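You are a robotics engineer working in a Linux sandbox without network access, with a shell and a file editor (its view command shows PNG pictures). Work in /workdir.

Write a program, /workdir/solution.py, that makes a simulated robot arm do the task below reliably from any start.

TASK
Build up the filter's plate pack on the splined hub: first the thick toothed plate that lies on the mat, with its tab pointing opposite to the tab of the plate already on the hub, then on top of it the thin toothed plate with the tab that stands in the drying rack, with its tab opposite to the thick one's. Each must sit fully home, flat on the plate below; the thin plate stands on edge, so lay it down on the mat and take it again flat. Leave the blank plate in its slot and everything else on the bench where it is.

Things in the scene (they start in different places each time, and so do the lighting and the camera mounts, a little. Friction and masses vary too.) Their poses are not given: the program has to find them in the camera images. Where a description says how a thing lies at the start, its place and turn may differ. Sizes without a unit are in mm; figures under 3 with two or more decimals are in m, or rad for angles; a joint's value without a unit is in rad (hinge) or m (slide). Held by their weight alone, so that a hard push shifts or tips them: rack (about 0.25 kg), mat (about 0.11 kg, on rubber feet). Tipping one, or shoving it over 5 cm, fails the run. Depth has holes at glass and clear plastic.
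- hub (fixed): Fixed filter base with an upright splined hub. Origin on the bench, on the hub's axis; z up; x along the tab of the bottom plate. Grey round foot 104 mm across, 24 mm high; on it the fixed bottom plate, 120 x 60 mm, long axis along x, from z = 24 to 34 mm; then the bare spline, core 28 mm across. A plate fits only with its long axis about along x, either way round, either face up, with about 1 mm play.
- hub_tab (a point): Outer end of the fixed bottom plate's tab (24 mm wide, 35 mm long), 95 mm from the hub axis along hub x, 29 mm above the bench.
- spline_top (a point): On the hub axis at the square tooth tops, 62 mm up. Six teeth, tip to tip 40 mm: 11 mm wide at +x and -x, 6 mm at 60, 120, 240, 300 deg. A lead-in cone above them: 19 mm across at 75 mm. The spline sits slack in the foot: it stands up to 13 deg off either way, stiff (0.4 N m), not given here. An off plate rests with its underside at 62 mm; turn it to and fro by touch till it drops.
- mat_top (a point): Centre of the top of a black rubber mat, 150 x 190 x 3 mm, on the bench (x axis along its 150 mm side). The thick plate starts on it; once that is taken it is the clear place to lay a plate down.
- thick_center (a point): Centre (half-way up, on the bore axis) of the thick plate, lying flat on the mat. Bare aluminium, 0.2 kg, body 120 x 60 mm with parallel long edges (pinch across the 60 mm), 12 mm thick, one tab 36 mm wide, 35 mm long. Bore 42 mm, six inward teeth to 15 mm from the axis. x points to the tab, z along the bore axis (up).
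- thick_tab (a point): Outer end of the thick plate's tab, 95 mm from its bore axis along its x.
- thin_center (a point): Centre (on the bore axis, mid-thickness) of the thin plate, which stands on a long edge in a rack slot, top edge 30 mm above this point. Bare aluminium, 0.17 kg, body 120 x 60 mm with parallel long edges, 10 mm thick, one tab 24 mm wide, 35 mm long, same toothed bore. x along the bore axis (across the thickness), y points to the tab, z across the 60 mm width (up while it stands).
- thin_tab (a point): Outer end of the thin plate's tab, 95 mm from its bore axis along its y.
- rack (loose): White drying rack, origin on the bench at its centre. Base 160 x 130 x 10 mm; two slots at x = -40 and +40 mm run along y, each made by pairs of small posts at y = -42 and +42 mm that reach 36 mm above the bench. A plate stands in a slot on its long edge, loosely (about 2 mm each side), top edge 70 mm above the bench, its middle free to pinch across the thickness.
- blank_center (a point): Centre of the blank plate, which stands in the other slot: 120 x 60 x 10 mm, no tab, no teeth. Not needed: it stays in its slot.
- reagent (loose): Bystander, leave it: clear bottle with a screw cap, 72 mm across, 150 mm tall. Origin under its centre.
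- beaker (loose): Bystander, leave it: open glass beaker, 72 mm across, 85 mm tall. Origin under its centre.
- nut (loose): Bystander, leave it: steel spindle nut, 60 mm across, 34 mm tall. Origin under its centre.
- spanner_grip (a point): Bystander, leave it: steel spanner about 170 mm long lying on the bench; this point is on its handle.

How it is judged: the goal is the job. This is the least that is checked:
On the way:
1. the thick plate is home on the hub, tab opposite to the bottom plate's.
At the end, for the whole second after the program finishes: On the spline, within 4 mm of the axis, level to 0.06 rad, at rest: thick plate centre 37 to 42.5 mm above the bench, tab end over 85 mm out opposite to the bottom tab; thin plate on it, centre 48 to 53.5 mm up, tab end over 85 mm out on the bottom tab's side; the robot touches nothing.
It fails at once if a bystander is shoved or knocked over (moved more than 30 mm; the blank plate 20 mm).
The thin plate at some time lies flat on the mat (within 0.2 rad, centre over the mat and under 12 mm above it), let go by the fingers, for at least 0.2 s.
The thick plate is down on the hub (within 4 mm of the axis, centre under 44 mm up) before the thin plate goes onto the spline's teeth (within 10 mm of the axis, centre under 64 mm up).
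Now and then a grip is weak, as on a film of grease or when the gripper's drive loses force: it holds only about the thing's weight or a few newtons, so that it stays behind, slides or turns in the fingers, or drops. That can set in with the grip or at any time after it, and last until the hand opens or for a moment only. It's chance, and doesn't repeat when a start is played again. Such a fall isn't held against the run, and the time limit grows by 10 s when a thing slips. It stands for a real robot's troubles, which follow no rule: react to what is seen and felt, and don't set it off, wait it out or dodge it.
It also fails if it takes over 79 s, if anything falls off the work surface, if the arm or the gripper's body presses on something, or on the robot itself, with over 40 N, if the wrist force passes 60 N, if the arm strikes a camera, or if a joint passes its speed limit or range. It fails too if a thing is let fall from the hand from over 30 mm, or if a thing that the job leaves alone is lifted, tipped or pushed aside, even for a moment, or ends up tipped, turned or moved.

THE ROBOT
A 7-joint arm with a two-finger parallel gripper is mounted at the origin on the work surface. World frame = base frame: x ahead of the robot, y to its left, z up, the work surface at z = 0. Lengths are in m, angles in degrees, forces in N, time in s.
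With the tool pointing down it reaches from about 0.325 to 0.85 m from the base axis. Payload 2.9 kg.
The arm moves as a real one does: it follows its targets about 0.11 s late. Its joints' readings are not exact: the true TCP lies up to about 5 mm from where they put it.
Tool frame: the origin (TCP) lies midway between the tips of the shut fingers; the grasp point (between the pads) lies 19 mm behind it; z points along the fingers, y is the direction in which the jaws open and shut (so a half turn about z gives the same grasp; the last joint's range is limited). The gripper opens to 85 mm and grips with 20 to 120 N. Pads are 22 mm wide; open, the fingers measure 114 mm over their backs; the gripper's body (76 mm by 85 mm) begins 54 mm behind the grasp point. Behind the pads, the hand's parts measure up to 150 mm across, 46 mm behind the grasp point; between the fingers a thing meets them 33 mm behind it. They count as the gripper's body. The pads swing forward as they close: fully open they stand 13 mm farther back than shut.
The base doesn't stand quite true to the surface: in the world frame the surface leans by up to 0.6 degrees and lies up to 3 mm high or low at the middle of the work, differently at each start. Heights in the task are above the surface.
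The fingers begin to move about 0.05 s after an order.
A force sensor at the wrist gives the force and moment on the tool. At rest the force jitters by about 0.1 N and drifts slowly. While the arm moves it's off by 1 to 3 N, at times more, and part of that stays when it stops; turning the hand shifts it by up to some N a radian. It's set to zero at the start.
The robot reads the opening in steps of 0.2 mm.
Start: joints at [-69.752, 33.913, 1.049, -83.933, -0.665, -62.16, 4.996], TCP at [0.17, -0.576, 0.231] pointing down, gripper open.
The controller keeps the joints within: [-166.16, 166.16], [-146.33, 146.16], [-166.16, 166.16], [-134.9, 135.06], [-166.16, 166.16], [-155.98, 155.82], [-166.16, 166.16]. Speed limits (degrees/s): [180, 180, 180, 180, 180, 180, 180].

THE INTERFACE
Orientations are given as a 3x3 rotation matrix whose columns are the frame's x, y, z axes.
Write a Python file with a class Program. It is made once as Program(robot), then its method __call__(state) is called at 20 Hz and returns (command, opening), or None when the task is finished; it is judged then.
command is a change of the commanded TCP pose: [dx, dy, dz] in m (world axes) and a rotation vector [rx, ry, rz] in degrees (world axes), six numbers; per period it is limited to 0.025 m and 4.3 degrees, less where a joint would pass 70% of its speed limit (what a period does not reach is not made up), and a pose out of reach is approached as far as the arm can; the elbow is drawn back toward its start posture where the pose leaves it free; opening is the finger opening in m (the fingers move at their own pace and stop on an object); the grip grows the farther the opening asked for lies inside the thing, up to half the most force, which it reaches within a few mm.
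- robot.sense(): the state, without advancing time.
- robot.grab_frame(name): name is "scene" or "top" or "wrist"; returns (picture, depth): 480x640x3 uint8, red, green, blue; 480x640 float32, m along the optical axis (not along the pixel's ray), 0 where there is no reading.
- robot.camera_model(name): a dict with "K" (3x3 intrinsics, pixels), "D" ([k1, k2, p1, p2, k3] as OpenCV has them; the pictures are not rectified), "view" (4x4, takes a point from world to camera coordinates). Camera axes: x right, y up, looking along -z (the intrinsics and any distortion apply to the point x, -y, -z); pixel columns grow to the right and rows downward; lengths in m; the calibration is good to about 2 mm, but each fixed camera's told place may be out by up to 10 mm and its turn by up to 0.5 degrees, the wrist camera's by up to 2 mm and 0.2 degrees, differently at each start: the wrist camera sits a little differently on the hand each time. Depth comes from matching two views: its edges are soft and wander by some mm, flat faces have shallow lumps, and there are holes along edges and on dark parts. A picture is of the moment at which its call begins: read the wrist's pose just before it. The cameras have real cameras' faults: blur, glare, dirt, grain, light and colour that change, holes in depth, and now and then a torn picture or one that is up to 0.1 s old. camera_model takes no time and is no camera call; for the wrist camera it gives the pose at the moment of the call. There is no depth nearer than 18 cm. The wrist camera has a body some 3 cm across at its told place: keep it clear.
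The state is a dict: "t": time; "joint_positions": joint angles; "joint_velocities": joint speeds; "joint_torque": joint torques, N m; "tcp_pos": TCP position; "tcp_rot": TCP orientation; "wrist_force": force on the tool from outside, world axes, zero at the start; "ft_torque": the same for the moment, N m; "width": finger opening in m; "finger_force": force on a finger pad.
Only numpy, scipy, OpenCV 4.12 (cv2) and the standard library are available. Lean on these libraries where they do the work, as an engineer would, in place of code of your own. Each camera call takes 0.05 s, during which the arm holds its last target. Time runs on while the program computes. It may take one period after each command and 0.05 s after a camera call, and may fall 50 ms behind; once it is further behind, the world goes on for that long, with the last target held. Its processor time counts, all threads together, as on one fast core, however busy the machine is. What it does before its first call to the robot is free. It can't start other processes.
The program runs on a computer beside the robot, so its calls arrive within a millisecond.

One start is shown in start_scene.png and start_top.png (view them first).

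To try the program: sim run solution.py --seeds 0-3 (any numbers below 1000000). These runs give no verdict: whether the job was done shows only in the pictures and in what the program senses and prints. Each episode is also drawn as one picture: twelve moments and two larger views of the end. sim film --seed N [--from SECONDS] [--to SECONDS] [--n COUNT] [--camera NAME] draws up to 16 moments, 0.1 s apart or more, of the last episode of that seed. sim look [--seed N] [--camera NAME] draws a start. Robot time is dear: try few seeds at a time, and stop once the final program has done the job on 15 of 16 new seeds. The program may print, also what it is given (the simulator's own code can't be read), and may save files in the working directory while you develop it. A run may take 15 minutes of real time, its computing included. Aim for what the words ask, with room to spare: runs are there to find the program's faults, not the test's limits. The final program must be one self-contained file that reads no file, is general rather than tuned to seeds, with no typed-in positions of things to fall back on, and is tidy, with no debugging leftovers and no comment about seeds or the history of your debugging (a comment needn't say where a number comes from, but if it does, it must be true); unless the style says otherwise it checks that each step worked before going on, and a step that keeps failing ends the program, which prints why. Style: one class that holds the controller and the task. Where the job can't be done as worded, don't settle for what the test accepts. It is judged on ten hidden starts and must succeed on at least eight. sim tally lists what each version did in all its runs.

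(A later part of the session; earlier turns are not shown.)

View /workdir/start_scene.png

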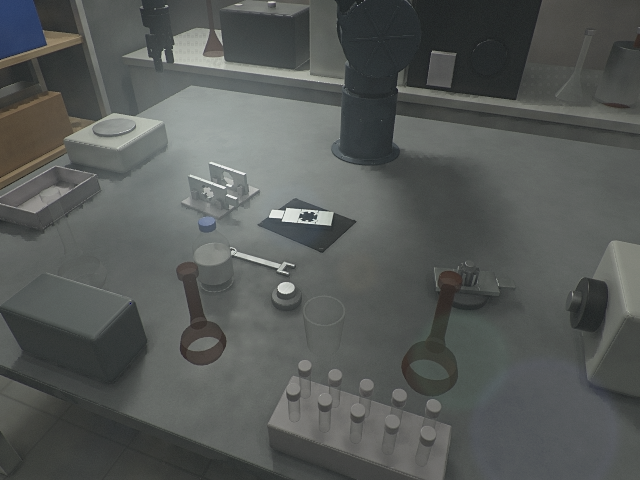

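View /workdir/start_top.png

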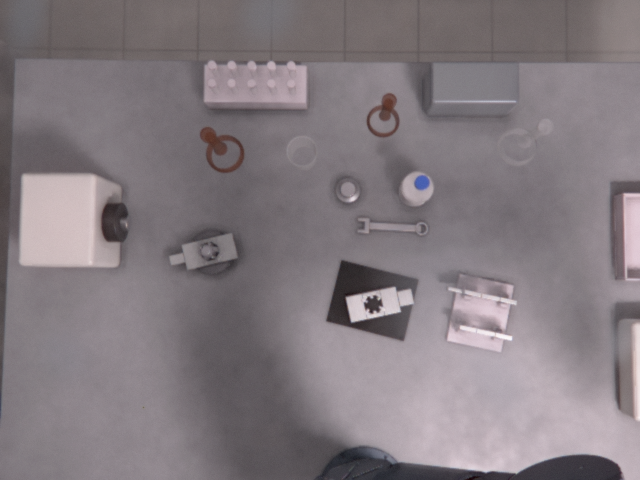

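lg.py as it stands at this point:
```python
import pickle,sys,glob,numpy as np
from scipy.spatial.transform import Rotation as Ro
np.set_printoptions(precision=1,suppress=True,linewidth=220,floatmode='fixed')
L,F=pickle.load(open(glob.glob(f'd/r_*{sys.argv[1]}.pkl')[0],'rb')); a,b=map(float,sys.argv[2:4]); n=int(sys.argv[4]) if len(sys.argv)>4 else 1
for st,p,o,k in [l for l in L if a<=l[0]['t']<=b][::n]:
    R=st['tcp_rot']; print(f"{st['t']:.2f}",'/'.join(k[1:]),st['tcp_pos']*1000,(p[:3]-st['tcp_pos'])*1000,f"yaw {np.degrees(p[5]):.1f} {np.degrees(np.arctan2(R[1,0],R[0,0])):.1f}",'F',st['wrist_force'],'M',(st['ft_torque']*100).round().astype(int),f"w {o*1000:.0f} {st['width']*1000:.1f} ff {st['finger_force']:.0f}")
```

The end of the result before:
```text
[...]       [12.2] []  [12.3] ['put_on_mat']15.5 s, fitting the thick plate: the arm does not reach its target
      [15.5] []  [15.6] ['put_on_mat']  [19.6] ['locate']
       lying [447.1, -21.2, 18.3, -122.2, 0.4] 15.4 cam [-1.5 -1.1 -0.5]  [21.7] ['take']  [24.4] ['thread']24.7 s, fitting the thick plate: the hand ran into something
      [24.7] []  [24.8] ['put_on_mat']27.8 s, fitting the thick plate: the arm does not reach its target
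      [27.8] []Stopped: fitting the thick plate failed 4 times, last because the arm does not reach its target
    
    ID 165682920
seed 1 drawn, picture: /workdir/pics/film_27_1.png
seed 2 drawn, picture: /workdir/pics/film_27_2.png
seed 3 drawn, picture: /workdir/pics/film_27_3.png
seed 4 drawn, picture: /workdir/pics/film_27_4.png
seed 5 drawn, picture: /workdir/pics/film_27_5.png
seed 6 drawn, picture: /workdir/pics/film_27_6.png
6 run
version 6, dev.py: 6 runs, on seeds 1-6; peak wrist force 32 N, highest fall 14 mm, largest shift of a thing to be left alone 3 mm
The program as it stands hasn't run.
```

```bash
cd /workdir; python3 lg.py 682920 9.5 16 2; echo; python3 lg.py 397141 36.5 38.5 1;  python3 lg.py 173490 10.8 12.3 2
```

```bash
cd /workdir; sim film --seed 1 --from 24.5 --to 40 --n 16 --camera wrist
```

```text
9.54 take/touch_down [458.9  -0.4   0.5] [ 0.1 -0.2 -1.3] yaw -122.2 -122.2 F [ 0.2 -0.5  0.2] M [-1 -2 -1] w 76 75.9 ff 0
9.64 take/touch_down [459.4  -0.3   0.3] [-0.4 -0.3 -2.1] yaw -122.2 -122.2 F [ 0.2 -0.4  0.1] M [-3 -2  0] w 76 75.9 ff 0
9.74 take/touch_down [459.7  -0.2  -0.3] [-0.7 -0.4 -2.3] yaw -122.2 -122.2 F [ 0.3 -0.4  0.4] M [ 0 -2  0] w 76 75.9 ff 0
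9.84 take/touch_down [459.1  -0.3  -1.8] [-0.1 -0.4 -1.7] yaw -122.2 -122.2 F [ 0.1 -0.2  0.1] M [-1 -1 -1] w 76 75.9 ff 0
9.94 take/touch_down [458.8  -0.3  -3.1] [ 0.2 -0.3 -1.3] yaw -122.2 -122.2 F [-0.1 -0.0 -0.1] M [ 0  1 -1] w 76 75.9 ff 0
10.04 take/touch_down [458.7  -0.3  -4.0] [ 0.2 -0.3  0.0] yaw -122.2 -122.2 F [0.1 0.5 3.7] M [5 2 0] w 76 75.9 ff 2
10.14 take/move [458.8  -0.3  -4.2] [ 0.2 -0.3  4.2] yaw -122.2 -122.3 F [-1.7  1.7 14.5] M [36 43  5] w 76 75.9 ff 7
10.24 take/move [458.8  -0.3  -4.1] [ 0.2 -0.3 11.8] yaw -122.2 -122.3 F [-1.6  1.6 13.5] M [36 39 11] w 76 75.9 ff 7
10.34 take/move [459.0  -0.2  -3.4] [ 0.1 -0.5 15.3] yaw -122.2 -122.4 F [-0.2 -0.1 -1.2] M [0 0 0] w 76 75.9 ff 0
10.44 take/wait [457.9   0.5   3.1] [ 1.2 -1.1  8.9] yaw -122.2 -122.3 F [-0.4  0.4 -0.3] M [3 2 0] w 76 75.9 ff 0
10.54 take/move [459.6  -1.3   9.1] [-0.5  0.7  2.3] yaw -122.2 -122.5 F [ 0.6 -0.2  0.4] M [-4 -3 -1] w 76 75.9 ff 0
10.64 take/move [459.9  -1.6  10.9] [-0.9  1.0 -2.9] yaw -122.2 -122.4 F [-0.4 -0.7  0.5] M [-2  2  1] w 76 75.9 ff 0
10.74 take/move [459.7  -1.0  10.6] [-0.7  0.3 -6.7] yaw -122.2 -122.3 F [-0.4 -0.1 -0.2] M [ 0  3 -1] w 76 75.9 ff 0
10.84 take/move [459.7  -1.1  10.5] [-0.8  0.5 -8.3] yaw -122.2 -122.3 F [ 0.3 -0.3  0.6] M [ 0 -3  0] w 76 75.9 ff 0
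10.94 take/settle/wait [459.4  -1.7   7.1] [-0.4  1.1 -4.9] yaw -122.2 -122.3 F [ 0.2 -0.3  0.2] M [ 0 -5  0] w 76 75.9 ff 0
11.04 take/settle [457.9  -2.4   4.2] [ 1.1  1.8 -2.0] yaw -122.2 -122.3 F [-0.3 -0.2  0.2] M [0 1 1] w 76 75.9 ff 0
11.14 take/settle [457.8  -2.1   3.3] [ 1.2  1.5 -1.0] yaw -122.2 -122.3 F [ 0.4 -0.5  0.0] M [-2 -1  0] w 76 75.9 ff 0
11.24 take/settle [458.3  -0.8   2.8] [ 0.7  0.2 -0.6] yaw -122.2 -122.2 F [ 0.1 -0.2  0.1] M [1 0 0] w 76 75.9 ff 0
11.34 take/close_on [458.5  -0.4   2.7] [ 0.4 -0.2 -0.5] yaw -122.2 -122.2 F [ 0.2 -0.3  0.3] M [-1 -2 -1] w 68 75.9 ff 0
11.44 take/close_on [458.7  -0.1   2.5] [ 0.3 -0.5 -0.3] yaw -122.2 -122.2 F [ 0.1 -0.3  0.2] M [0 0 0] w 60 68.3 ff 0
11.54 take/close_on [459.1  -0.1   2.5] [-0.1 -0.5 -0.2] yaw -122.2 -122.1 F [ 0.9 -0.8  0.6] M [-9 -8 -1] w 52 60.3 ff 0
11.64 take/close_on/wait [459.5  -0.2   2.9] [-0.5 -0.4 -0.7] yaw -122.2 -122.0 F [-2.1  1.7 24.4] M [47 60 -2] w 48 58.3 ff 67
11.74 take/close_on/wait [459.5  -0.2   2.9] [-0.5 -0.4 -0.7] yaw -122.2 -122.0 F [-0.3  1.5 17.0] M [45 20 -2] w 48 58.3 ff 66
11.84 take/close_on/wait [459.5  -0.2   2.9] [-0.5 -0.4 -0.7] yaw -122.2 -122.0 F [-0.3  1.2 17.0] M [40 20  0] w 48 58.3 ff 66
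11.94 thread/travel/move [459.5  -0.2   2.9] [-0.5 -0.4  0.9] yaw -122.2 -122.0 F [-0.5  1.2 17.8] M [38 23 -2] w 48 58.3 ff 66
12.04 thread/travel/move [459.5  -0.2   2.9] [-0.5 -0.4 12.8] yaw -122.2 -122.0 F [-0.5  1.5 17.8] M [44 22 -2] w 48 58.3 ff 66
12.14 thread/travel/move [459.3  -0.2   3.3] [-0.3 -0.4 33.6] yaw -122.2 -122.0 F [ 1.5 -0.7 -4.0] M [ -3 -19   1] w 48 58.3 ff 65
12.24  [455.4   1.1  14.6] [  3.6  -1.8 -12.4] yaw -122.2 -121.9 F [-1.6 -0.6 -2.9] M [ 2 16  1] w 48 58.3 ff 65
12.34 put_on_mat/travel/move [460.4   0.8  24.5] [ -1.5  -1.4 -17.6] yaw -122.2 -122.0 F [ 4.2 -0.5  0.5] M [  1 -41   0] w 48 58.3 ff 65
12.44 put_on_mat/travel/move [457.7   0.9  22.9] [ 1.3 -1.5 -6.5] yaw -122.2 -122.1 F [-0.6  0.5 -2.8] M [9 9 0] w 48 58.3 ff 65
12.54 put_on_mat/travel/move [455.6  -0.9  26.8] [ 2.2 -1.6 -2.1] yaw -122.2 -122.2 F [-1.6 -0.8 -3.9] M [-5 15 -1] w 48 58.3 ff 65
12.64 put_on_mat/travel/move [455.3  -1.5  37.7] [ -2.3  -8.9 -11.1] yaw -122.2 -122.1 F [ 0.4 -0.4 -1.6] M [ 4 -2 -1] w 48 58.3 ff 65
12.74 put_on_mat/travel/move [459.5  -3.4  47.3] [-12.6 -16.9 -20.7] yaw -122.2 -121.9 F [ 1.5 -0.0 -1.1] M [  1 -23  -1] w 48 58.3 ff 65
12.84 put_on_mat/travel/move [451.8 -10.5  49.5] [ -9.1 -16.8 -22.9] yaw -122.2 -121.7 F [-0.5  0.3 -2.2] M [ 5 -3  0] w 48 58.3 ff 65
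12.94 put_on_mat/settle/wait [442.3 -22.2  48.0] [ -0.3  -6.1 -21.4] yaw -122.2 -122.0 F [-0.4 -0.8 -2.3] M [-5  6 -1] w 48 58.3 ff 65
13.04 put_on_mat/settle [440.2 -28.6  47.5] [  1.8   0.3 -20.8] yaw -122.2 -122.2 F [-0.5 -1.5 -2.9] M [-12   4   0] w 48 58.3 ff 65
13.14 put_on_mat/settle [441.1 -29.2  47.4] [  1.0   0.9 -20.8] yaw -122.2 -122.2 F [ 0.5  0.0 -2.4] M [ 1 -4  1] w 48 58.3 ff 65
13.24 put_on_mat/settle [441.4 -29.3  47.4] [  0.6   1.0 -20.8] yaw -122.2 -122.1 F [ 0.3 -0.2 -2.4] M [ 1 -2 -2] w 48 58.3 ff 65
13.34 put_on_mat/settle [441.6 -29.4  47.4] [  0.4   1.1 -20.8] yaw -122.2 -122.1 F [ 0.3 -0.4 -2.4] M [ 1 -1  0] w 48 58.3 ff 65
13.44 put_on_mat/settle [441.8 -29.3  47.4] [  0.3   1.0 -20.8] yaw -122.2 -122.1 F [ 0.1 -0.2 -2.4] M [ 1 -1  0] w 48 58.3 ff 65
13.54 put_on_mat/settle [441.9 -29.4  47.4] [  0.2   1.1 -20.8] yaw -122.2 -122.1 F [ 0.1 -0.3 -2.3] M [-1 -2 -1] w 48 58.3 ff 65
13.64 put_on_mat/settle [441.9 -29.4  47.4] [  0.1   1.1 -20.8] yaw -122.2 -122.1 F [ 0.3 -0.4 -2.3] M [0 0 1] w 48 58.3 ff 65
13.74 put_on_mat/settle [441.9 -29.1  47.4] [  0.1   0.9 -20.8] yaw -122.2 -122.1 F [ 0.4 -0.3 -2.3] M [ 0 -2 -1] w 48 58.3 ff 65
13.84 put_on_mat/settle [441.9 -29.0  47.3] [  0.2   0.7 -20.7] yaw -122.2 -122.2 F [ 0.2 -0.3 -2.2] M [ 0 -2  2] w 48 58.3 ff 65
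13.94 put_on_mat/settle [441.8 -28.9  47.3] [  0.2   0.7 -20.7] yaw -122.2 -122.2 F [ 0.0 -0.3 -2.3] M [ 1 -2  0] w 48 58.3 ff 65
14.04 put_on_mat/settle [441.8 -28.9  47.3] [  0.2   0.6 -20.7] yaw -122.2 -122.2 F [ 0.1 -0.4 -2.3] M [-1  0  0] w 48 58.3 ff 65
14.14 put_on_mat/settle [441.8 -28.8  47.3] [  0.2   0.6 -20.7] yaw -122.2 -122.2 F [ 0.1 -0.4 -2.3] M [ 0 -1  1] w 48 58.3 ff 65
14.24 put_on_mat/settle [442.1 -28.8  47.7] [  0.0   0.5 -21.1] yaw -122.2 -122.2 F [ 0.1 -0.4 -2.2] M [0 0 0] w 48 58.3 ff 65
14.34 put_on_mat/settle [442.4 -28.7  48.0] [ -0.3   0.4 -21.4] yaw -122.2 -122.2 F [-0.6 -0.7 -1.7] M [-4  8 -1] w 48 58.3 ff 65
14.44 put_on_mat/settle [447.1 -27.3  44.9] [ -5.0  -0.9 -18.3] yaw -122.2 -122.1 F [ 1.7  0.6 -1.6] M [  2 -19   1] w 48 58.3 ff 65
14.54 put_on_mat/settle [444.0 -27.1  38.9] [ -1.9  -1.1 -12.3] yaw -122.2 -122.1 F [-0.5 -0.1 -2.8] M [3 9 1] w 48 58.3 ff 65
14.64 put_on_mat/settle [442.4 -27.4  36.7] [ -0.4  -0.9 -10.1] yaw -122.2 -122.1 F [ 0.1 -0.3 -2.6] M [ 0  0 -1] w 48 58.3 ff 65
14.74 put_on_mat/settle [442.2 -27.4  36.3] [-0.1 -0.8 -9.7] yaw -122.2 -122.1 F [ 0.3 -0.4 -2.0] M [-1 -4  2] w 48 58.3 ff 65
14.84 put_on_mat/settle [441.9 -27.4  36.0] [ 0.2 -0.9 -9.4] yaw -122.2 -122.1 F [ 0.2 -0.2 -2.1] M [ 2 -1 -1] w 48 58.3 ff 65
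14.94 put_on_mat/settle [441.6 -27.4  35.6] [ 0.5 -0.8 -9.0] yaw -122.2 -122.1 F [ 0.1 -0.1 -2.1] M [0 1 0] w 48 58.3 ff 65
15.04 put_on_mat/settle [441.4 -27.4  35.3] [ 0.7 -0.9 -8.7] yaw -122.2 -122.1 F [ 0.1 -0.2 -2.0] M [ 0  0 -1] w 48 58.3 ff 65
15.14 put_on_mat/settle [441.2 -27.4  35.1] [ 0.8 -0.9 -8.5] yaw -122.2 -122.1 F [ 0.4 -0.2 -2.0] M [ 1  0 -1] w 48 58.3 ff 65
15.24 put_on_mat/settle [441.2 -27.4  35.1] [ 0.9 -0.9 -8.4] yaw -122.2 -122.1 F [ 0.2 -0.2 -2.0] M [ 1 -2  1] w 48 58.3 ff 65
15.34 put_on_mat/settle [441.1 -27.4  35.0] [ 0.9 -0.9 -8.4] yaw -122.2 -122.1 F [ 0.3 -0.3 -2.1] M [ 1 -2 -1] w 48 58.3 ff 65
15.44 put_on_mat/settle [441.1 -27.3  35.0] [ 1.0 -0.9 -8.4] yaw -122.2 -122.1 F [ 0.2 -0.1 -2.1] M [ 1 -1 -1] w 48 58.3 ff 65
15.54  [441.1 -27.3  35.0] [ 1.0 -1.0 -8.3] yaw -122.2 -122.1 F [ 0.2 -0.2 -2.0] M [1 0 0] w 48 58.3 ff 65
15.64 put_on_mat/settle/wait [441.1 -27.3  34.9] [ 1.0 -1.0 -8.3] yaw -122.2 -122.1 F [ 0.1 -0.2 -2.1] M [ 1 -1  0] w 48 58.3 ff 65
15.74 put_on_mat/settle [441.0 -27.3  34.9] [ 1.0 -1.0 -8.3] yaw -122.2 -122.1 F [ 0.3 -0.1 -2.0] M [ 1 -2 -1] w 48 58.3 ff 65
15.84 put_on_mat/settle [441.0 -27.2  34.9] [ 1.0 -1.0 -8.3] yaw -122.2 -122.1 F [ 0.3 -0.1 -2.2] M [ 0 -2  0] w 48 58.3 ff 65
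15.94 put_on_mat/settle [441.0 -27.6  34.9] [ 1.1 -0.7 -8.3] yaw -122.2 -122.2 F [ 0.1 -0.1 -2.2] M [ 2 -3  0] w 48 58.3 ff 65

36.50 take/move [466.9  67.9  13.4] [-0.4 -1.5 -0.1] yaw 74.4 74.5 F [ 0.4 -1.0  0.2] M [-6 -3  3] w 76 75.9 ff 0
36.55 take/move [467.0  67.3  13.6] [-0.6 -0.9 -1.4] yaw 74.4 74.4 F [ 0.2 -1.1  0.1] M [-7 -2  3] w 76 75.9 ff 0
36.60 take/move [467.1  67.0  13.7] [-0.7 -0.6 -3.2] yaw 74.4 74.4 F [ 0.1 -1.0  0.1] M [-5 -1  4] w 76 75.9 ff 0
36.65 take/move [467.3  66.9  13.8] [-0.8 -0.5 -5.3] yaw 74.4 74.4 F [ 0.2 -0.9 -0.1] M [-6 -2  2] w 76 75.9 ff 0
36.70 take/move [467.3  66.8  13.8] [-0.9 -0.4 -7.4] yaw 74.4 74.4 F [ 0.3 -0.9  0.4] M [-5 -4  2] w 76 75.9 ff 0
36.75 take/move [467.2  66.9  12.8] [-0.8 -0.4 -8.7] yaw 74.4 74.4 F [-0.2 -0.8  0.4] M [-5  2  3] w 76 75.9 ff 0
36.80 take/move [467.5  66.8  10.8] [-1.1 -0.4 -8.8] yaw 74.4 74.4 F [-0.0 -1.3  0.3] M [-6 -1  3] w 76 75.9 ff 0
36.85 take/move [467.5  66.6   8.2] [-1.1 -0.1 -8.1] yaw 74.4 74.4 F [ 0.3 -1.0  0.1] M [-6 -3  3] w 76 75.9 ff 0
36.90 take/move [466.9  66.4   5.4] [-0.5  0.1 -6.6] yaw 74.4 74.4 F [-0.2 -0.8  0.2] M [-5  1  3] w 76 75.9 ff 0
36.95 take/move [466.3  66.1   2.7] [ 0.1  0.3 -4.6] yaw 74.4 74.4 F [-0.0 -0.9 -0.0] M [-6 -1  2] w 76 75.9 ff 0
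37.00 take/move [465.8  65.9   0.4] [ 0.6  0.6 -2.4] yaw 74.4 74.4 F [ 0.2 -0.8 -0.1] M [-5 -2  3] w 76 75.9 ff 0
37.05 take/settle/wait [465.6  65.8  -1.3] [ 0.8  0.7 -0.7] yaw 74.4 74.4 F [ 0.0 -1.0 -0.1] M [-6  1  4] w 76 75.9 ff 0
37.10 take/settle/wait [465.4  65.8  -2.3] [1.0 0.7 0.3] yaw 74.4 74.4 F [ 0.0 -0.7 -0.3] M [-3 -1  3] w 76 75.9 ff 0
37.15 take/settle [465.5  65.9  -2.5] [0.9 0.6 0.5] yaw 74.4 74.4 F [ 0.1 -0.7 -0.3] M [-4 -1  2] w 76 75.9 ff 0
37.20 take/close_on [465.9  66.0  -2.4] [0.5 0.4 0.4] yaw 74.4 74.4 F [ 0.1 -0.7  0.2] M [-5  0  3] w 72 75.9 ff 0
37.25 take/close_on [466.1  66.2  -2.3] [0.3 0.3 0.3] yaw 74.4 74.4 F [ 0.2 -0.8  0.3] M [-5  0  2] w 68 75.9 ff 0
37.30 take/close_on [466.1  66.3  -2.4] [0.4 0.1 0.4] yaw 74.4 74.4 F [-0.1 -0.7  0.1] M [-4  1  3] w 64 72.3 ff 0
37.35 take/close_on [466.1  66.4  -2.4] [0.3 0.1 0.4] yaw 74.4 74.4 F [-0.1 -0.6  0.4] M [-4  1  3] w 60 68.3 ff 0
37.40 take/close_on [466.3  66.5  -2.3] [ 0.1 -0.1  0.3] yaw 74.4 74.4 F [-0.1 -0.9  0.3] M [-6 -1  2] w 56 64.2 ff 0
37.45 take/close_on [466.2  66.7  -2.4] [ 0.2 -0.2  0.4] yaw 74.4 74.4 F [-0.7 -0.5  1.5] M [ 7 26  3] w 52 60.3 ff 1
37.50 take/close_on [467.0  66.8  -1.7] [-0.6 -0.3 -0.3] yaw 74.4 74.4 F [ 3.5 -0.8 -0.5] M [ -5 -38   3] w 48 58.1 ff 64
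37.55 take/close_on/wait [467.0  66.8  -1.9] [-0.6 -0.3 -0.1] yaw 74.4 74.4 F [-2.6  0.0 24.6] M [27 84  6] w 48 58.1 ff 67
37.60 take/close_on/wait [467.0  66.8  -1.8] [-0.6 -0.3 -0.2] yaw 74.4 74.4 F [-0.9 -2.1 12.2] M [-21  45   5] w 48 58.1 ff 66
37.65 take/close_on/wait [467.1  66.9  -2.0] [-0.7 -0.5  0.0] yaw 74.4 74.4 F [ 0.8 -1.8  5.8] M [-33 -23   9] w 48 58.1 ff 66
37.70 take/close_on/wait [467.1  67.0  -2.1] [-0.7 -0.5  0.1] yaw 74.4 74.4 F [ 0.6 -2.3  5.0] M [-35  -7   7] w 48 58.1 ff 66
37.75 take/close_on/wait [467.0  67.2  -2.2] [-0.6 -0.8  0.2] yaw 74.4 74.4 F [ 0.2 -0.6 -1.7] M [-4  0  3] w 48 58.8 ff 39
37.80 take/close_on/wait [466.9  67.3  -2.3] [-0.5 -0.8  0.3] yaw 74.4 74.4 F [ 0.3 -0.4 -2.0] M [-1 -2  3] w 48 59.0 ff 38
37.85 thread/travel/move [466.9  66.6  -2.1] [-0.5 -0.1  1.6] yaw 74.4 74.3 F [ 0.0 -1.0 -1.9] M [-9  0  2] w 48 59.0 ff 36
37.90 thread/travel/move [467.0  65.9  -2.0] [-0.6  0.5  5.8] yaw 74.4 74.3 F [ 0.4 -1.0 -1.8] M [-10   0   2] w 48 59.0 ff 35
37.95 thread/travel/move [467.0  65.7  -1.9] [-0.6  0.8 12.3] yaw 74.4 74.2 F [-0.0 -0.5 -2.0] M [-4  1  4] w 48 59.0 ff 35
38.00 thread/travel/move [467.3  65.1  -1.7] [-0.9  1.4 20.5] yaw 74.4 74.2 F [ 0.3 -0.1 -2.1] M [-2 -1  3] w 48 59.0 ff 35
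38.05 thread/travel/move [466.9  64.0  -0.8] [-0.5  2.5 29.4] yaw 74.4 74.1 F [ 1.1 -0.5 -3.9] M [ -5 -15   3] w 48 59.0 ff 35
38.10 thread/travel/move [464.1  63.0   3.3] [ 2.4  3.5 36.0] yaw 74.4 74.1 F [-0.7 -1.2 -4.2] M [-10   5   1] w 48 59.0 ff 35
38.15 thread/travel/move [462.5  63.2  11.3] [ 3.9  3.3 39.1] yaw 74.4 74.1 F [-1.3 -1.2 -3.4] M [-8  8  3] w 48 59.0 ff 34
38.20 thread/travel/move [463.3  64.0  21.6] [ 3.1  2.5 39.9] yaw 74.4 74.1 F [-0.4 -0.5 -2.9] M [-4  1  3] w 48 59.0 ff 31
38.25 thread/travel/move [464.5  64.6  32.9] [ 1.9  1.8 39.2] yaw 74.4 74.0 F [ 0.3 -1.3 -1.4] M [-6 -2  3] w 48 59.0 ff 28
38.30 thread/travel/move [465.3  65.3  44.6] [ 1.6  2.6 37.0] yaw 74.3 73.9 F [ 0.9 -0.9 -1.5] M [-4 -2  2] w 48 59.0 ff 14
38.35  [466.0  65.5  56.4] [ 0.9  2.4 25.3] yaw 74.3 73.9 F [ 1.2 -1.2  0.1] M [-4 -2  3] w 48 52.0 ff 0
38.40 locate/let_go [466.6  65.8  67.6] [ 0.2  2.2 14.1] yaw 74.3 73.9 F [ 0.2 -1.5  0.1] M [-10   2   2] w 53 48.1 ff 0
38.45 locate/let_go [468.3  66.8  76.8] [-1.4  1.1  4.9] yaw 74.3 73.9 F [ 0.2 -1.2  2.4] M [-6 -1  4] w 58 47.9 ff 0
38.50 locate/let_go [469.8  67.7  81.7] [-3.0  0.3 -0.0] yaw 74.3 74.0 F [ 1.1 -0.7  2.0] M [-3 -7  3] w 62 52.7 ff 0
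10.82 take/settle [523.9  16.9  -0.8] [-0.1  0.1 -3.6] yaw -90.2 -90.2 F [ 0.2  0.3 -0.3] M [ 0 -3  1] w 76 75.9 ff 0
10.93 take/settle [522.6  16.4  -3.0] [ 1.2  0.6 -1.4] yaw -90.2 -90.2 F [-0.3 -0.1 -0.3] M [0 1 1] w 76 75.9 ff 0
11.03 take/settle [522.9  16.2  -3.5] [ 0.9  0.7 -0.9] yaw -90.2 -90.2 F [ 0.1 -0.1 -0.2] M [2 0 0] w 76 75.9 ff 0
11.12 take/settle [523.2  16.1  -3.5] [ 0.6  0.9 -0.9] yaw -90.2 -90.2 F [ 0.1 -0.1 -0.3] M [0 1 1] w 76 75.9 ff 0
11.22 take/close_on [523.5  17.2  -3.9] [ 0.3 -0.2 -0.6] yaw -90.2 -90.1 F [-0.1 -0.0 -0.0] M [1 0 0] w 72 75.9 ff 0
11.32 take/close_on [523.7  17.8  -4.1] [ 0.1 -0.8 -0.3] yaw -90.2 -90.1 F [-0.1  0.2 -0.6] M [2 1 0] w 64 72.3 ff 0
11.43 take/close_on [523.7  16.8  -4.2] [ 0.0  0.2 -0.2] yaw -90.2 -90.2 F [-0.2 -0.3 -0.5] M [0 1 0] w 56 64.2 ff 0
11.53 take/close_on [524.8  16.7  -3.5] [-1.0  0.3 -0.9] yaw -90.2 -90.2 F [ 3.5  0.0 -1.5] M [  3 -43  -1] w 48 58.3 ff 64
11.62 take/close_on/wait [524.6  16.6  -3.6] [-0.8  0.3 -0.8] yaw -90.2 -90.2 F [-1.5  1.2 14.6] M [28 29  1] w 48 58.3 ff 66
11.72 take/close_on/wait [524.6  16.6  -3.6] [-0.8  0.3 -0.8] yaw -90.2 -90.2 F [-2.3  1.7 18.2] M [41 42  2] w 48 58.3 ff 67
11.82 take/close_on/wait [524.6  16.6  -3.6] [-0.8  0.3 -0.8] yaw -90.2 -90.2 F [-2.4  1.9 17.7] M [45 43  0] w 48 58.3 ff 67
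11.93 thread/travel/move [524.6  16.6  -3.6] [-0.8  0.3  5.1] yaw -90.2 -90.2 F [-2.8  2.1 18.3] M [49 48  1] w 48 58.3 ff 67
12.03 thread/travel/move [524.6  16.6  -3.6] [-0.8  0.3 20.3] yaw -90.2 -90.2 F [-3.1  2.5 18.1] M [58 52  0] w 48 58.3 ff 67
12.12  [523.0  16.8  -1.2] [ 0.8  0.2 -7.8] yaw -90.2 -90.2 F [-0.1  0.4 -4.7] M [4 5 0] w 48 58.3 ff 65
12.22 put_on_mat/travel/move [525.3  17.1   3.7] [-1.5 -0.2 -7.7] yaw -90.2 -90.2 F [ 3.7  0.3 -0.2] M [  6 -44   0] w 48 58.3 ff 65
```

```text
picture: /workdir/pics/part_1_1.png
```

View /workdir/pics/part_1_1.png

```bash
cd /workdir; python3 lg.py 138912 13 18.4 3;python3 lg.py 205094 38 43 3
```

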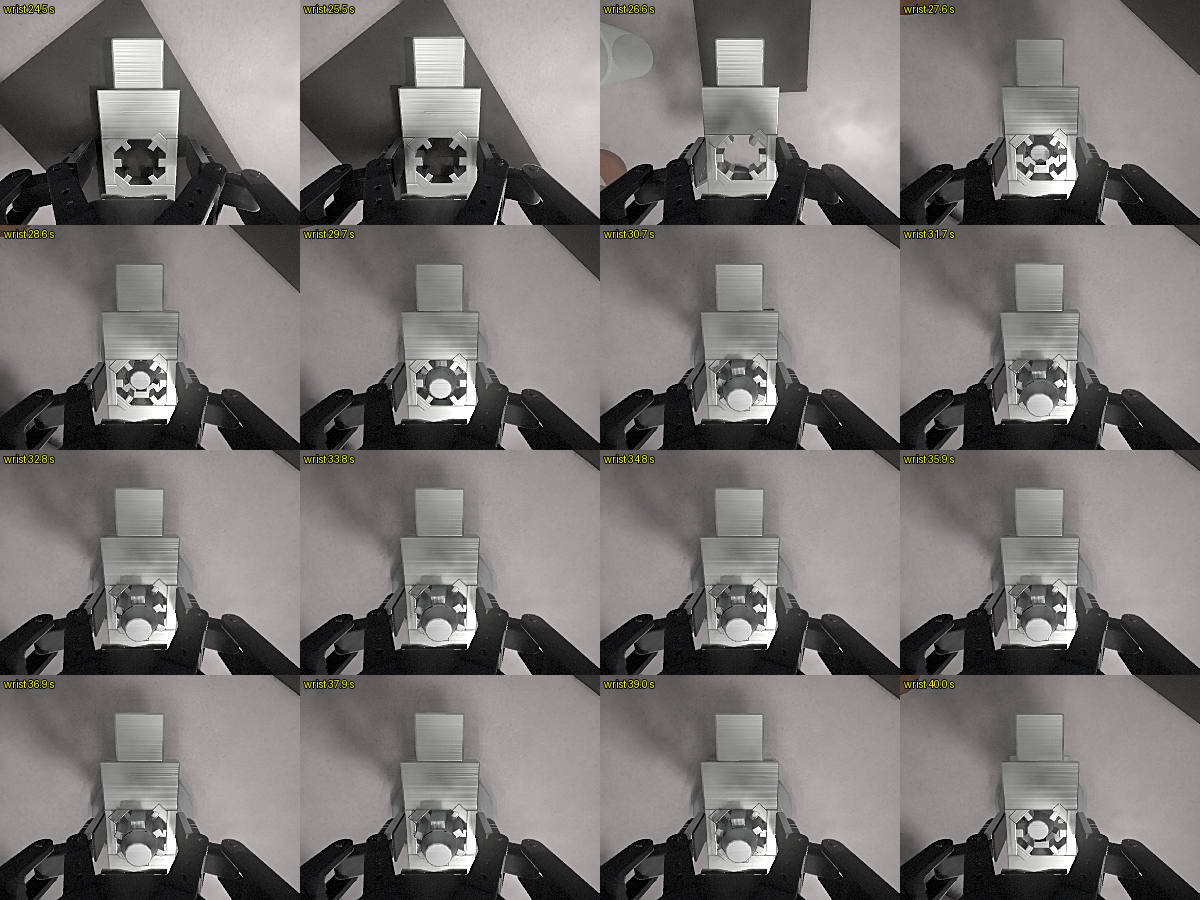

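```text
13.03 thread/travel/move [ 448.7 -350.1  103.0] [  0.2 -37.1  -1.5] yaw -123.7 -118.0 F [-0.3 -0.3 -0.9] M [-3  0 -1] w 48 58.3 ff 64
13.18 thread/travel/move [ 446.9 -386.7  103.6] [  2.4 -25.5  -2.0] yaw -127.5 -123.7 F [-0.3 -1.1 -1.5] M [-6  4  0] w 48 58.3 ff 64
13.32 thread/travel/move [ 447.1 -412.2  103.1] [  2.5 -13.7  -3.0] yaw -129.6 -127.6 F [ 0.3 -0.2 -1.8] M [-3 -2  1] w 48 58.3 ff 64
13.47 thread/travel/move [ 448.4 -426.3  101.2] [  1.1  -1.5 -14.7] yaw -129.9 -129.6 F [ 0.5 -1.3 -0.7] M [-12  -5   0] w 48 58.3 ff 64
13.62 thread/travel/move [ 448.9 -426.0   89.4] [  0.7  -1.8 -14.4] yaw -129.9 -129.9 F [-0.7 -0.1 -1.3] M [ 8  6 -1] w 48 58.3 ff 64
13.78 thread/settle/wait [ 451.5 -427.7   76.4] [-1.9 -0.1 -1.7] yaw -129.9 -129.8 F [ 0.3 -0.2 -2.2] M [ 0 -1  0] w 48 58.3 ff 64
13.93 thread/settle [ 449.2 -427.5   73.2] [ 0.4 -0.3  1.5] yaw -129.9 -129.9 F [ 0.4 -0.5 -0.7] M [-5 -5  0] w 48 58.3 ff 64
14.07 thread/settle [ 447.9 -426.5   70.1] [ 1.7 -1.3  4.5] yaw -129.9 -129.9 F [ 0.1 -0.4 -1.3] M [-1  0  0] w 48 58.3 ff 64
14.22 thread/settle [ 448.2 -426.9   71.4] [ 1.4 -0.9  3.3] yaw -129.9 -129.9 F [-0.2 -0.2 -1.5] M [ 0 -2  1] w 48 58.3 ff 64
14.38 thread/rest_force [ 449.3 -427.8   74.2] [0.3 0.0 0.5] yaw -129.9 -129.9 F [ 0.1 -0.5 -1.3] M [ 0 -2  1] w 48 58.3 ff 64
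14.53 thread [ 449.4 -427.8   74.6] [ 0.1  0.0 -1.2] yaw -129.9 -129.9 F [-0.1 -0.1 -1.5] M [ 0 -2  0] w 48 58.3 ff 64
14.68 thread [ 449.7 -428.1   73.8] [-0.1  0.3 -4.2] yaw -129.9 -129.9 F [ 0.1 -0.2 -1.1] M [-1 -3  0] w 48 58.3 ff 64
14.82 thread [ 450.1 -428.2   71.3] [-0.5  0.4 -5.4] yaw -129.9 -129.9 F [-0.3 -0.3 -1.4] M [ 0 -1  0] w 48 58.3 ff 64
14.97 thread [ 450.7 -428.7   69.2] [-1.1  0.9 -6.6] yaw -129.9 -129.9 F [-0.3 -0.3 -1.3] M [ 1 -1  0] w 48 58.3 ff 64
15.12 thread [ 451.2 -429.1   67.2] [-1.7  1.4 -7.2] yaw -129.9 -129.9 F [-0.3  0.0 -1.1] M [ 2 -1  2] w 48 58.3 ff 64
15.28 thread [ 450.5 -428.5   62.6] [-1.0  0.8 -4.7] yaw -129.9 -129.9 F [-0.4 -0.2 -1.6] M [ 0 -1 -1] w 48 58.3 ff 64
15.43 thread [ 449.6 -427.8   58.4] [-0.1  0.1 -2.2] yaw -129.9 -129.9 F [ 0.1 -0.1 -1.3] M [1 1 0] w 48 58.3 ff 64
15.57 thread [ 449.5 -427.8   56.5] [ 0.0  0.1 -1.7] yaw -129.9 -129.9 F [-0.3 -0.1 -1.1] M [ 0 -1  0] w 48 58.3 ff 64
15.72 thread [ 449.5 -427.8   55.0] [-0.0  0.1 -1.8] yaw -129.9 -129.9 F [-0.1 -0.3 -1.2] M [ 1 -1  0] w 48 58.3 ff 64
15.88 thread [ 449.5 -427.7   53.4] [ 0.0  0.1 -1.6] yaw -129.9 -129.9 F [-0.2  0.0 -1.2] M [ 0 -3  1] w 48 58.3 ff 64
16.02 thread [ 449.5 -427.7   51.8] [ 0.1  0.0 -1.6] yaw -129.9 -129.9 F [-0.1 -0.3 -1.0] M [ 0 -1  0] w 48 58.3 ff 64
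16.18 thread [ 449.5 -427.7   50.3] [ 0.1  0.0 -2.0] yaw -129.9 -129.9 F [-0.2 -0.2 -1.2] M [1 0 0] w 48 58.3 ff 64
16.32 thread [ 449.5 -427.7   48.4] [ 0.1 -0.0 -3.1] yaw -128.7 -129.9 F [ 0.1 -0.2 -1.2] M [0 0 1] w 48 58.3 ff 64
16.48 thread [ 449.7 -427.7   45.3] [ 0.4 -0.3 -3.8] yaw -125.1 -128.7 F [ 0.1 -0.6 -1.6] M [1 0 1] w 48 58.3 ff 64
16.62 thread [ 450.6 -427.6   41.6] [-0.1 -0.6 -3.8] yaw -121.5 -125.3 F [ 1.5  1.4 -0.9] M [ 31 -36  -5] w 48 58.3 ff 64
16.77 thread [ 451.0 -427.6   38.4] [-0.4 -0.3 -4.3] yaw -121.5 -122.0 F [0.4 2.8 4.2] M [ 71 -20 -40] w 48 58.3 ff 65
16.93 thread [ 451.1 -427.6   34.6] [-0.7  0.1 -3.9] yaw -123.3 -121.5 F [-0.6  1.7  2.5] M [ 47   9 -18] w 48 58.3 ff 65
17.07 thread [ 450.6 -427.7   29.2] [ 0.0  0.3 -0.5] yaw -123.3 -122.8 F [ 4.1  1.8 -0.5] M [ 40 -80  -8] w 48 58.3 ff 65
17.23 thread [ 450.5 -427.8   27.8] [ 0.6  0.8 -0.3] yaw -123.3 -123.2 F [ 4.2  3.1 -0.3] M [ 67 -91 -10] w 48 58.3 ff 65
17.38 thread [ 450.5 -427.9   27.1] [ 1.0  1.3 -0.4] yaw -123.3 -123.4 F [3.7 3.8 0.0] M [ 83 -82 -11] w 48 58.3 ff 65
17.52 thread [ 450.5 -428.0   26.4] [ 1.4  1.8 -0.6] yaw -123.3 -123.5 F [ 3.3  4.1 -0.3] M [ 92 -69 -10] w 48 58.3 ff 65
17.68 thread [ 450.6 -428.1   25.8] [ 1.6  2.3 -0.9] yaw -123.3 -123.6 F [ 2.6  4.4 -0.3] M [100 -56  -9] w 48 58.3 ff 65
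17.82 thread [ 450.5 -428.1   25.4] [1.9 2.6 0.5] yaw -123.3 -123.7 F [3.4 4.7 5.8] M [105 -63  -5] w 48 58.3 ff 65
17.98 thread/let_go [ 450.5 -428.1   25.3] [1.9 2.6 0.5] yaw -123.3 -123.8 F [3.7 4.5 7.9] M [108 -65  -4] w 63 58.3 ff 65
18.12 thread/let_go [ 448.0 -429.1   24.7] [4.4 3.6 1.2] yaw -123.3 -123.8 F [-0.5 -0.4  0.0] M [-4  3  0] w 76 67.6 ff 0
18.27 thread/let_go/wait [ 449.8 -426.9   24.1] [2.5 1.4 1.8] yaw -123.3 -123.6 F [0.4 0.4 0.1] M [ 3 -3  1] w 76 75.9 ff 0
38.02 thread/travel/move [ 533.6 -168.5  105.9] [ -5.1 -26.3  -4.8] yaw -102.1 -88.4 F [ 0.1  0.2 -2.1] M [-1  0  0] w 48 58.1 ff 65
38.17 thread/travel/move [ 534.0 -188.2  105.8] [ -5.3 -23.9  -4.7] yaw -112.9 -100.7 F [-0.5  0.3 -1.7] M [ 0  1 -1] w 48 58.1 ff 65
38.32 thread/travel/move [ 534.1 -206.1  105.4] [ -5.2 -16.3  -4.8] yaw -119.4 -111.4 F [ 0.2 -0.2 -2.1] M [-4  0 -1] w 48 58.1 ff 65
38.47 thread/travel/move [ 534.0 -217.6  104.8] [ -5.1  -6.5 -14.4] yaw -120.4 -118.0 F [ 0.4  0.6 -1.4] M [-1 -7  0] w 48 58.1 ff 65
38.62 thread/travel/move [ 534.0 -220.9   98.6] [ -5.1  -3.2 -15.6] yaw -120.4 -120.1 F [-0.8 -0.1 -1.0] M [2 6 0] w 48 58.1 ff 65
38.77 thread/settle [ 532.2 -221.5   85.5] [-3.4 -2.6 -2.5] yaw -120.4 -120.2 F [-0.2  1.0 -3.0] M [2 2 0] w 48 58.1 ff 65
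38.92 thread/settle [ 528.0 -223.5   80.4] [ 0.9 -0.5  2.6] yaw -120.4 -120.4 F [-0.2 -0.1 -1.6] M [ 0 -1  0] w 48 58.1 ff 65
39.07 thread/settle [ 526.5 -223.4   78.3] [ 2.4 -0.7  4.7] yaw -120.4 -120.4 F [-0.1  0.2 -1.9] M [ 2 -2  0] w 48 58.1 ff 65
39.22 thread/settle [ 528.3 -224.2   81.9] [0.6 0.1 1.1] yaw -120.4 -120.4 F [-0.0  0.3 -1.2] M [ 1 -2  0] w 48 58.1 ff 65
39.37 thread/rest_force [ 528.8 -224.2   83.1] [ 0.0  0.1 -0.1] yaw -120.4 -120.4 F [ 0.1  0.2 -1.6] M [ 2 -1  1] w 48 58.1 ff 65
39.52 thread [ 528.9 -224.2   82.8] [-0.0  0.1 -3.6] yaw -120.4 -120.4 F [-0.0  0.3 -1.5] M [ 1  1 -1] w 48 58.1 ff 65
39.67 thread [ 528.9 -224.2   79.5] [-0.0  0.1 -4.0] yaw -120.4 -120.4 F [ 0.2  0.4 -1.4] M [ 1 -1  0] w 48 58.1 ff 65
39.82 thread [ 528.6 -224.1   75.3] [ 0.3 -0.0 -3.4] yaw -120.4 -120.4 F [-0.0  0.5 -1.5] M [ 1 -1  1] w 48 58.1 ff 65
39.97 thread [ 528.4 -224.1   71.5] [ 0.4  0.0 -2.4] yaw -120.4 -120.4 F [ 0.0  0.4 -1.4] M [ 1  0 -1] w 48 58.1 ff 65
40.12 thread [ 528.6 -224.1   69.1] [ 0.2  0.0 -2.2] yaw -120.4 -120.4 F [ 0.0  0.3 -1.4] M [ 1 -1  0] w 48 58.1 ff 65
40.27 thread [ 528.9 -224.2   67.3] [-0.1  0.1 -2.2] yaw -120.4 -120.4 F [ 0.3  0.3 -1.5] M [ 1 -1  0] w 48 58.1 ff 65
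40.42 thread [ 528.7 -224.2   65.3] [ 0.0  0.0 -1.7] yaw -120.4 -120.4 F [ 0.1  0.3 -1.4] M [0 0 0] w 48 58.1 ff 65
40.57 thread [ 528.7 -224.2   63.7] [ 0.1  0.0 -1.6] yaw -120.4 -120.4 F [ 0.2  0.1 -1.5] M [ 0  0 -1] w 48 58.1 ff 65
40.72 thread [ 528.7 -224.2   62.2] [ 0.0  0.1 -1.6] yaw -120.4 -120.4 F [ 0.3  0.1 -1.5] M [ 1 -2  0] w 48 58.1 ff 65
40.87 thread [ 528.7 -224.2   60.7] [ 0.1  0.0 -1.6] yaw -120.4 -120.4 F [ 0.3  0.1 -1.5] M [ 1 -2  1] w 48 58.1 ff 65
41.02 thread [ 528.7 -224.2   59.1] [ 0.1  0.0 -1.8] yaw -120.4 -120.4 F [ 0.1  0.3 -1.3] M [1 0 0] w 48 58.1 ff 65
41.17 thread [ 528.7 -224.2   57.5] [-0.0  0.1 -2.7] yaw -120.4 -120.4 F [-0.0  0.4 -1.4] M [1 0 0] w 48 58.1 ff 65
41.32 thread [ 529.0 -224.2   55.6] [ 0.0 -0.1 -4.1] yaw -124.0 -121.0 F [ 0.3  0.5 -1.9] M [ 1  1 -1] w 48 58.1 ff 65
41.47 thread [ 530.0 -224.6   55.6] [-0.8  0.1 -5.7] yaw -127.1 -123.6 F [-0.8  1.0 -1.2] M [16 25  0] w 48 58.1 ff 65
41.62 thread [ 529.8 -224.5   54.5] [-1.0  0.2 -4.6] yaw -124.1 -125.7 F [-2.4  1.7  0.3] M [33 50 13] w 48 58.1 ff 65
41.77 thread [ 529.9 -224.6   52.9] [-1.5  0.5 -4.5] yaw -124.1 -124.9 F [-2.8  2.5 -0.3] M [48 61  5] w 48 58.1 ff 65
41.92 thread [ 529.9 -224.5   50.6] [-1.7  0.5 -3.2] yaw -124.1 -124.3 F [-1.6  0.9 -0.7] M [17 33  1] w 48 58.1 ff 65
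42.07 thread [ 529.8 -224.4   49.0] [-1.6  0.4 -2.5] yaw -124.1 -124.0 F [-0.2  0.6 -1.2] M [5 5 0] w 48 58.1 ff 65
42.22 thread [ 529.1 -224.3   47.4] [-0.9  0.3 -1.8] yaw -124.1 -124.1 F [ 0.3  0.3 -1.2] M [ 0 -4 -1] w 48 58.1 ff 65
42.37 thread [ 529.0 -224.3   46.1] [-0.7  0.4 -1.4] yaw -124.1 -124.1 F [ 1.0 -0.2 -1.0] M [ -8 -21   2] w 48 58.1 ff 65
42.52 thread/let_go [ 529.0 -224.4   45.7] [-0.7  0.4  0.5] yaw -124.1 -124.1 F [ 0.7  2.6 13.6] M [48 -8  3] w 58 58.1 ff 66
42.67 thread/let_go [ 527.7 -223.9   44.1] [ 0.6 -0.0  2.1] yaw -124.1 -124.1 F [0.0 0.5 1.3] M [ -3 -12   0] w 73 62.6 ff 0
42.82 thread/let_go/wait [ 526.3 -223.6   43.2] [ 1.9 -0.3  3.1] yaw -124.1 -124.1 F [0.8 0.0 0.6] M [ 1 -6  0] w 76 75.9 ff 0
42.97 locate/look/travel/move [ 525.4 -223.2   42.1] [ 2.9 -0.7  9.4] yaw -124.1 -124.1 F [ 0.5  0.3 -0.0] M [ 2 -4 -1] w 85 75.9 ff 0
```

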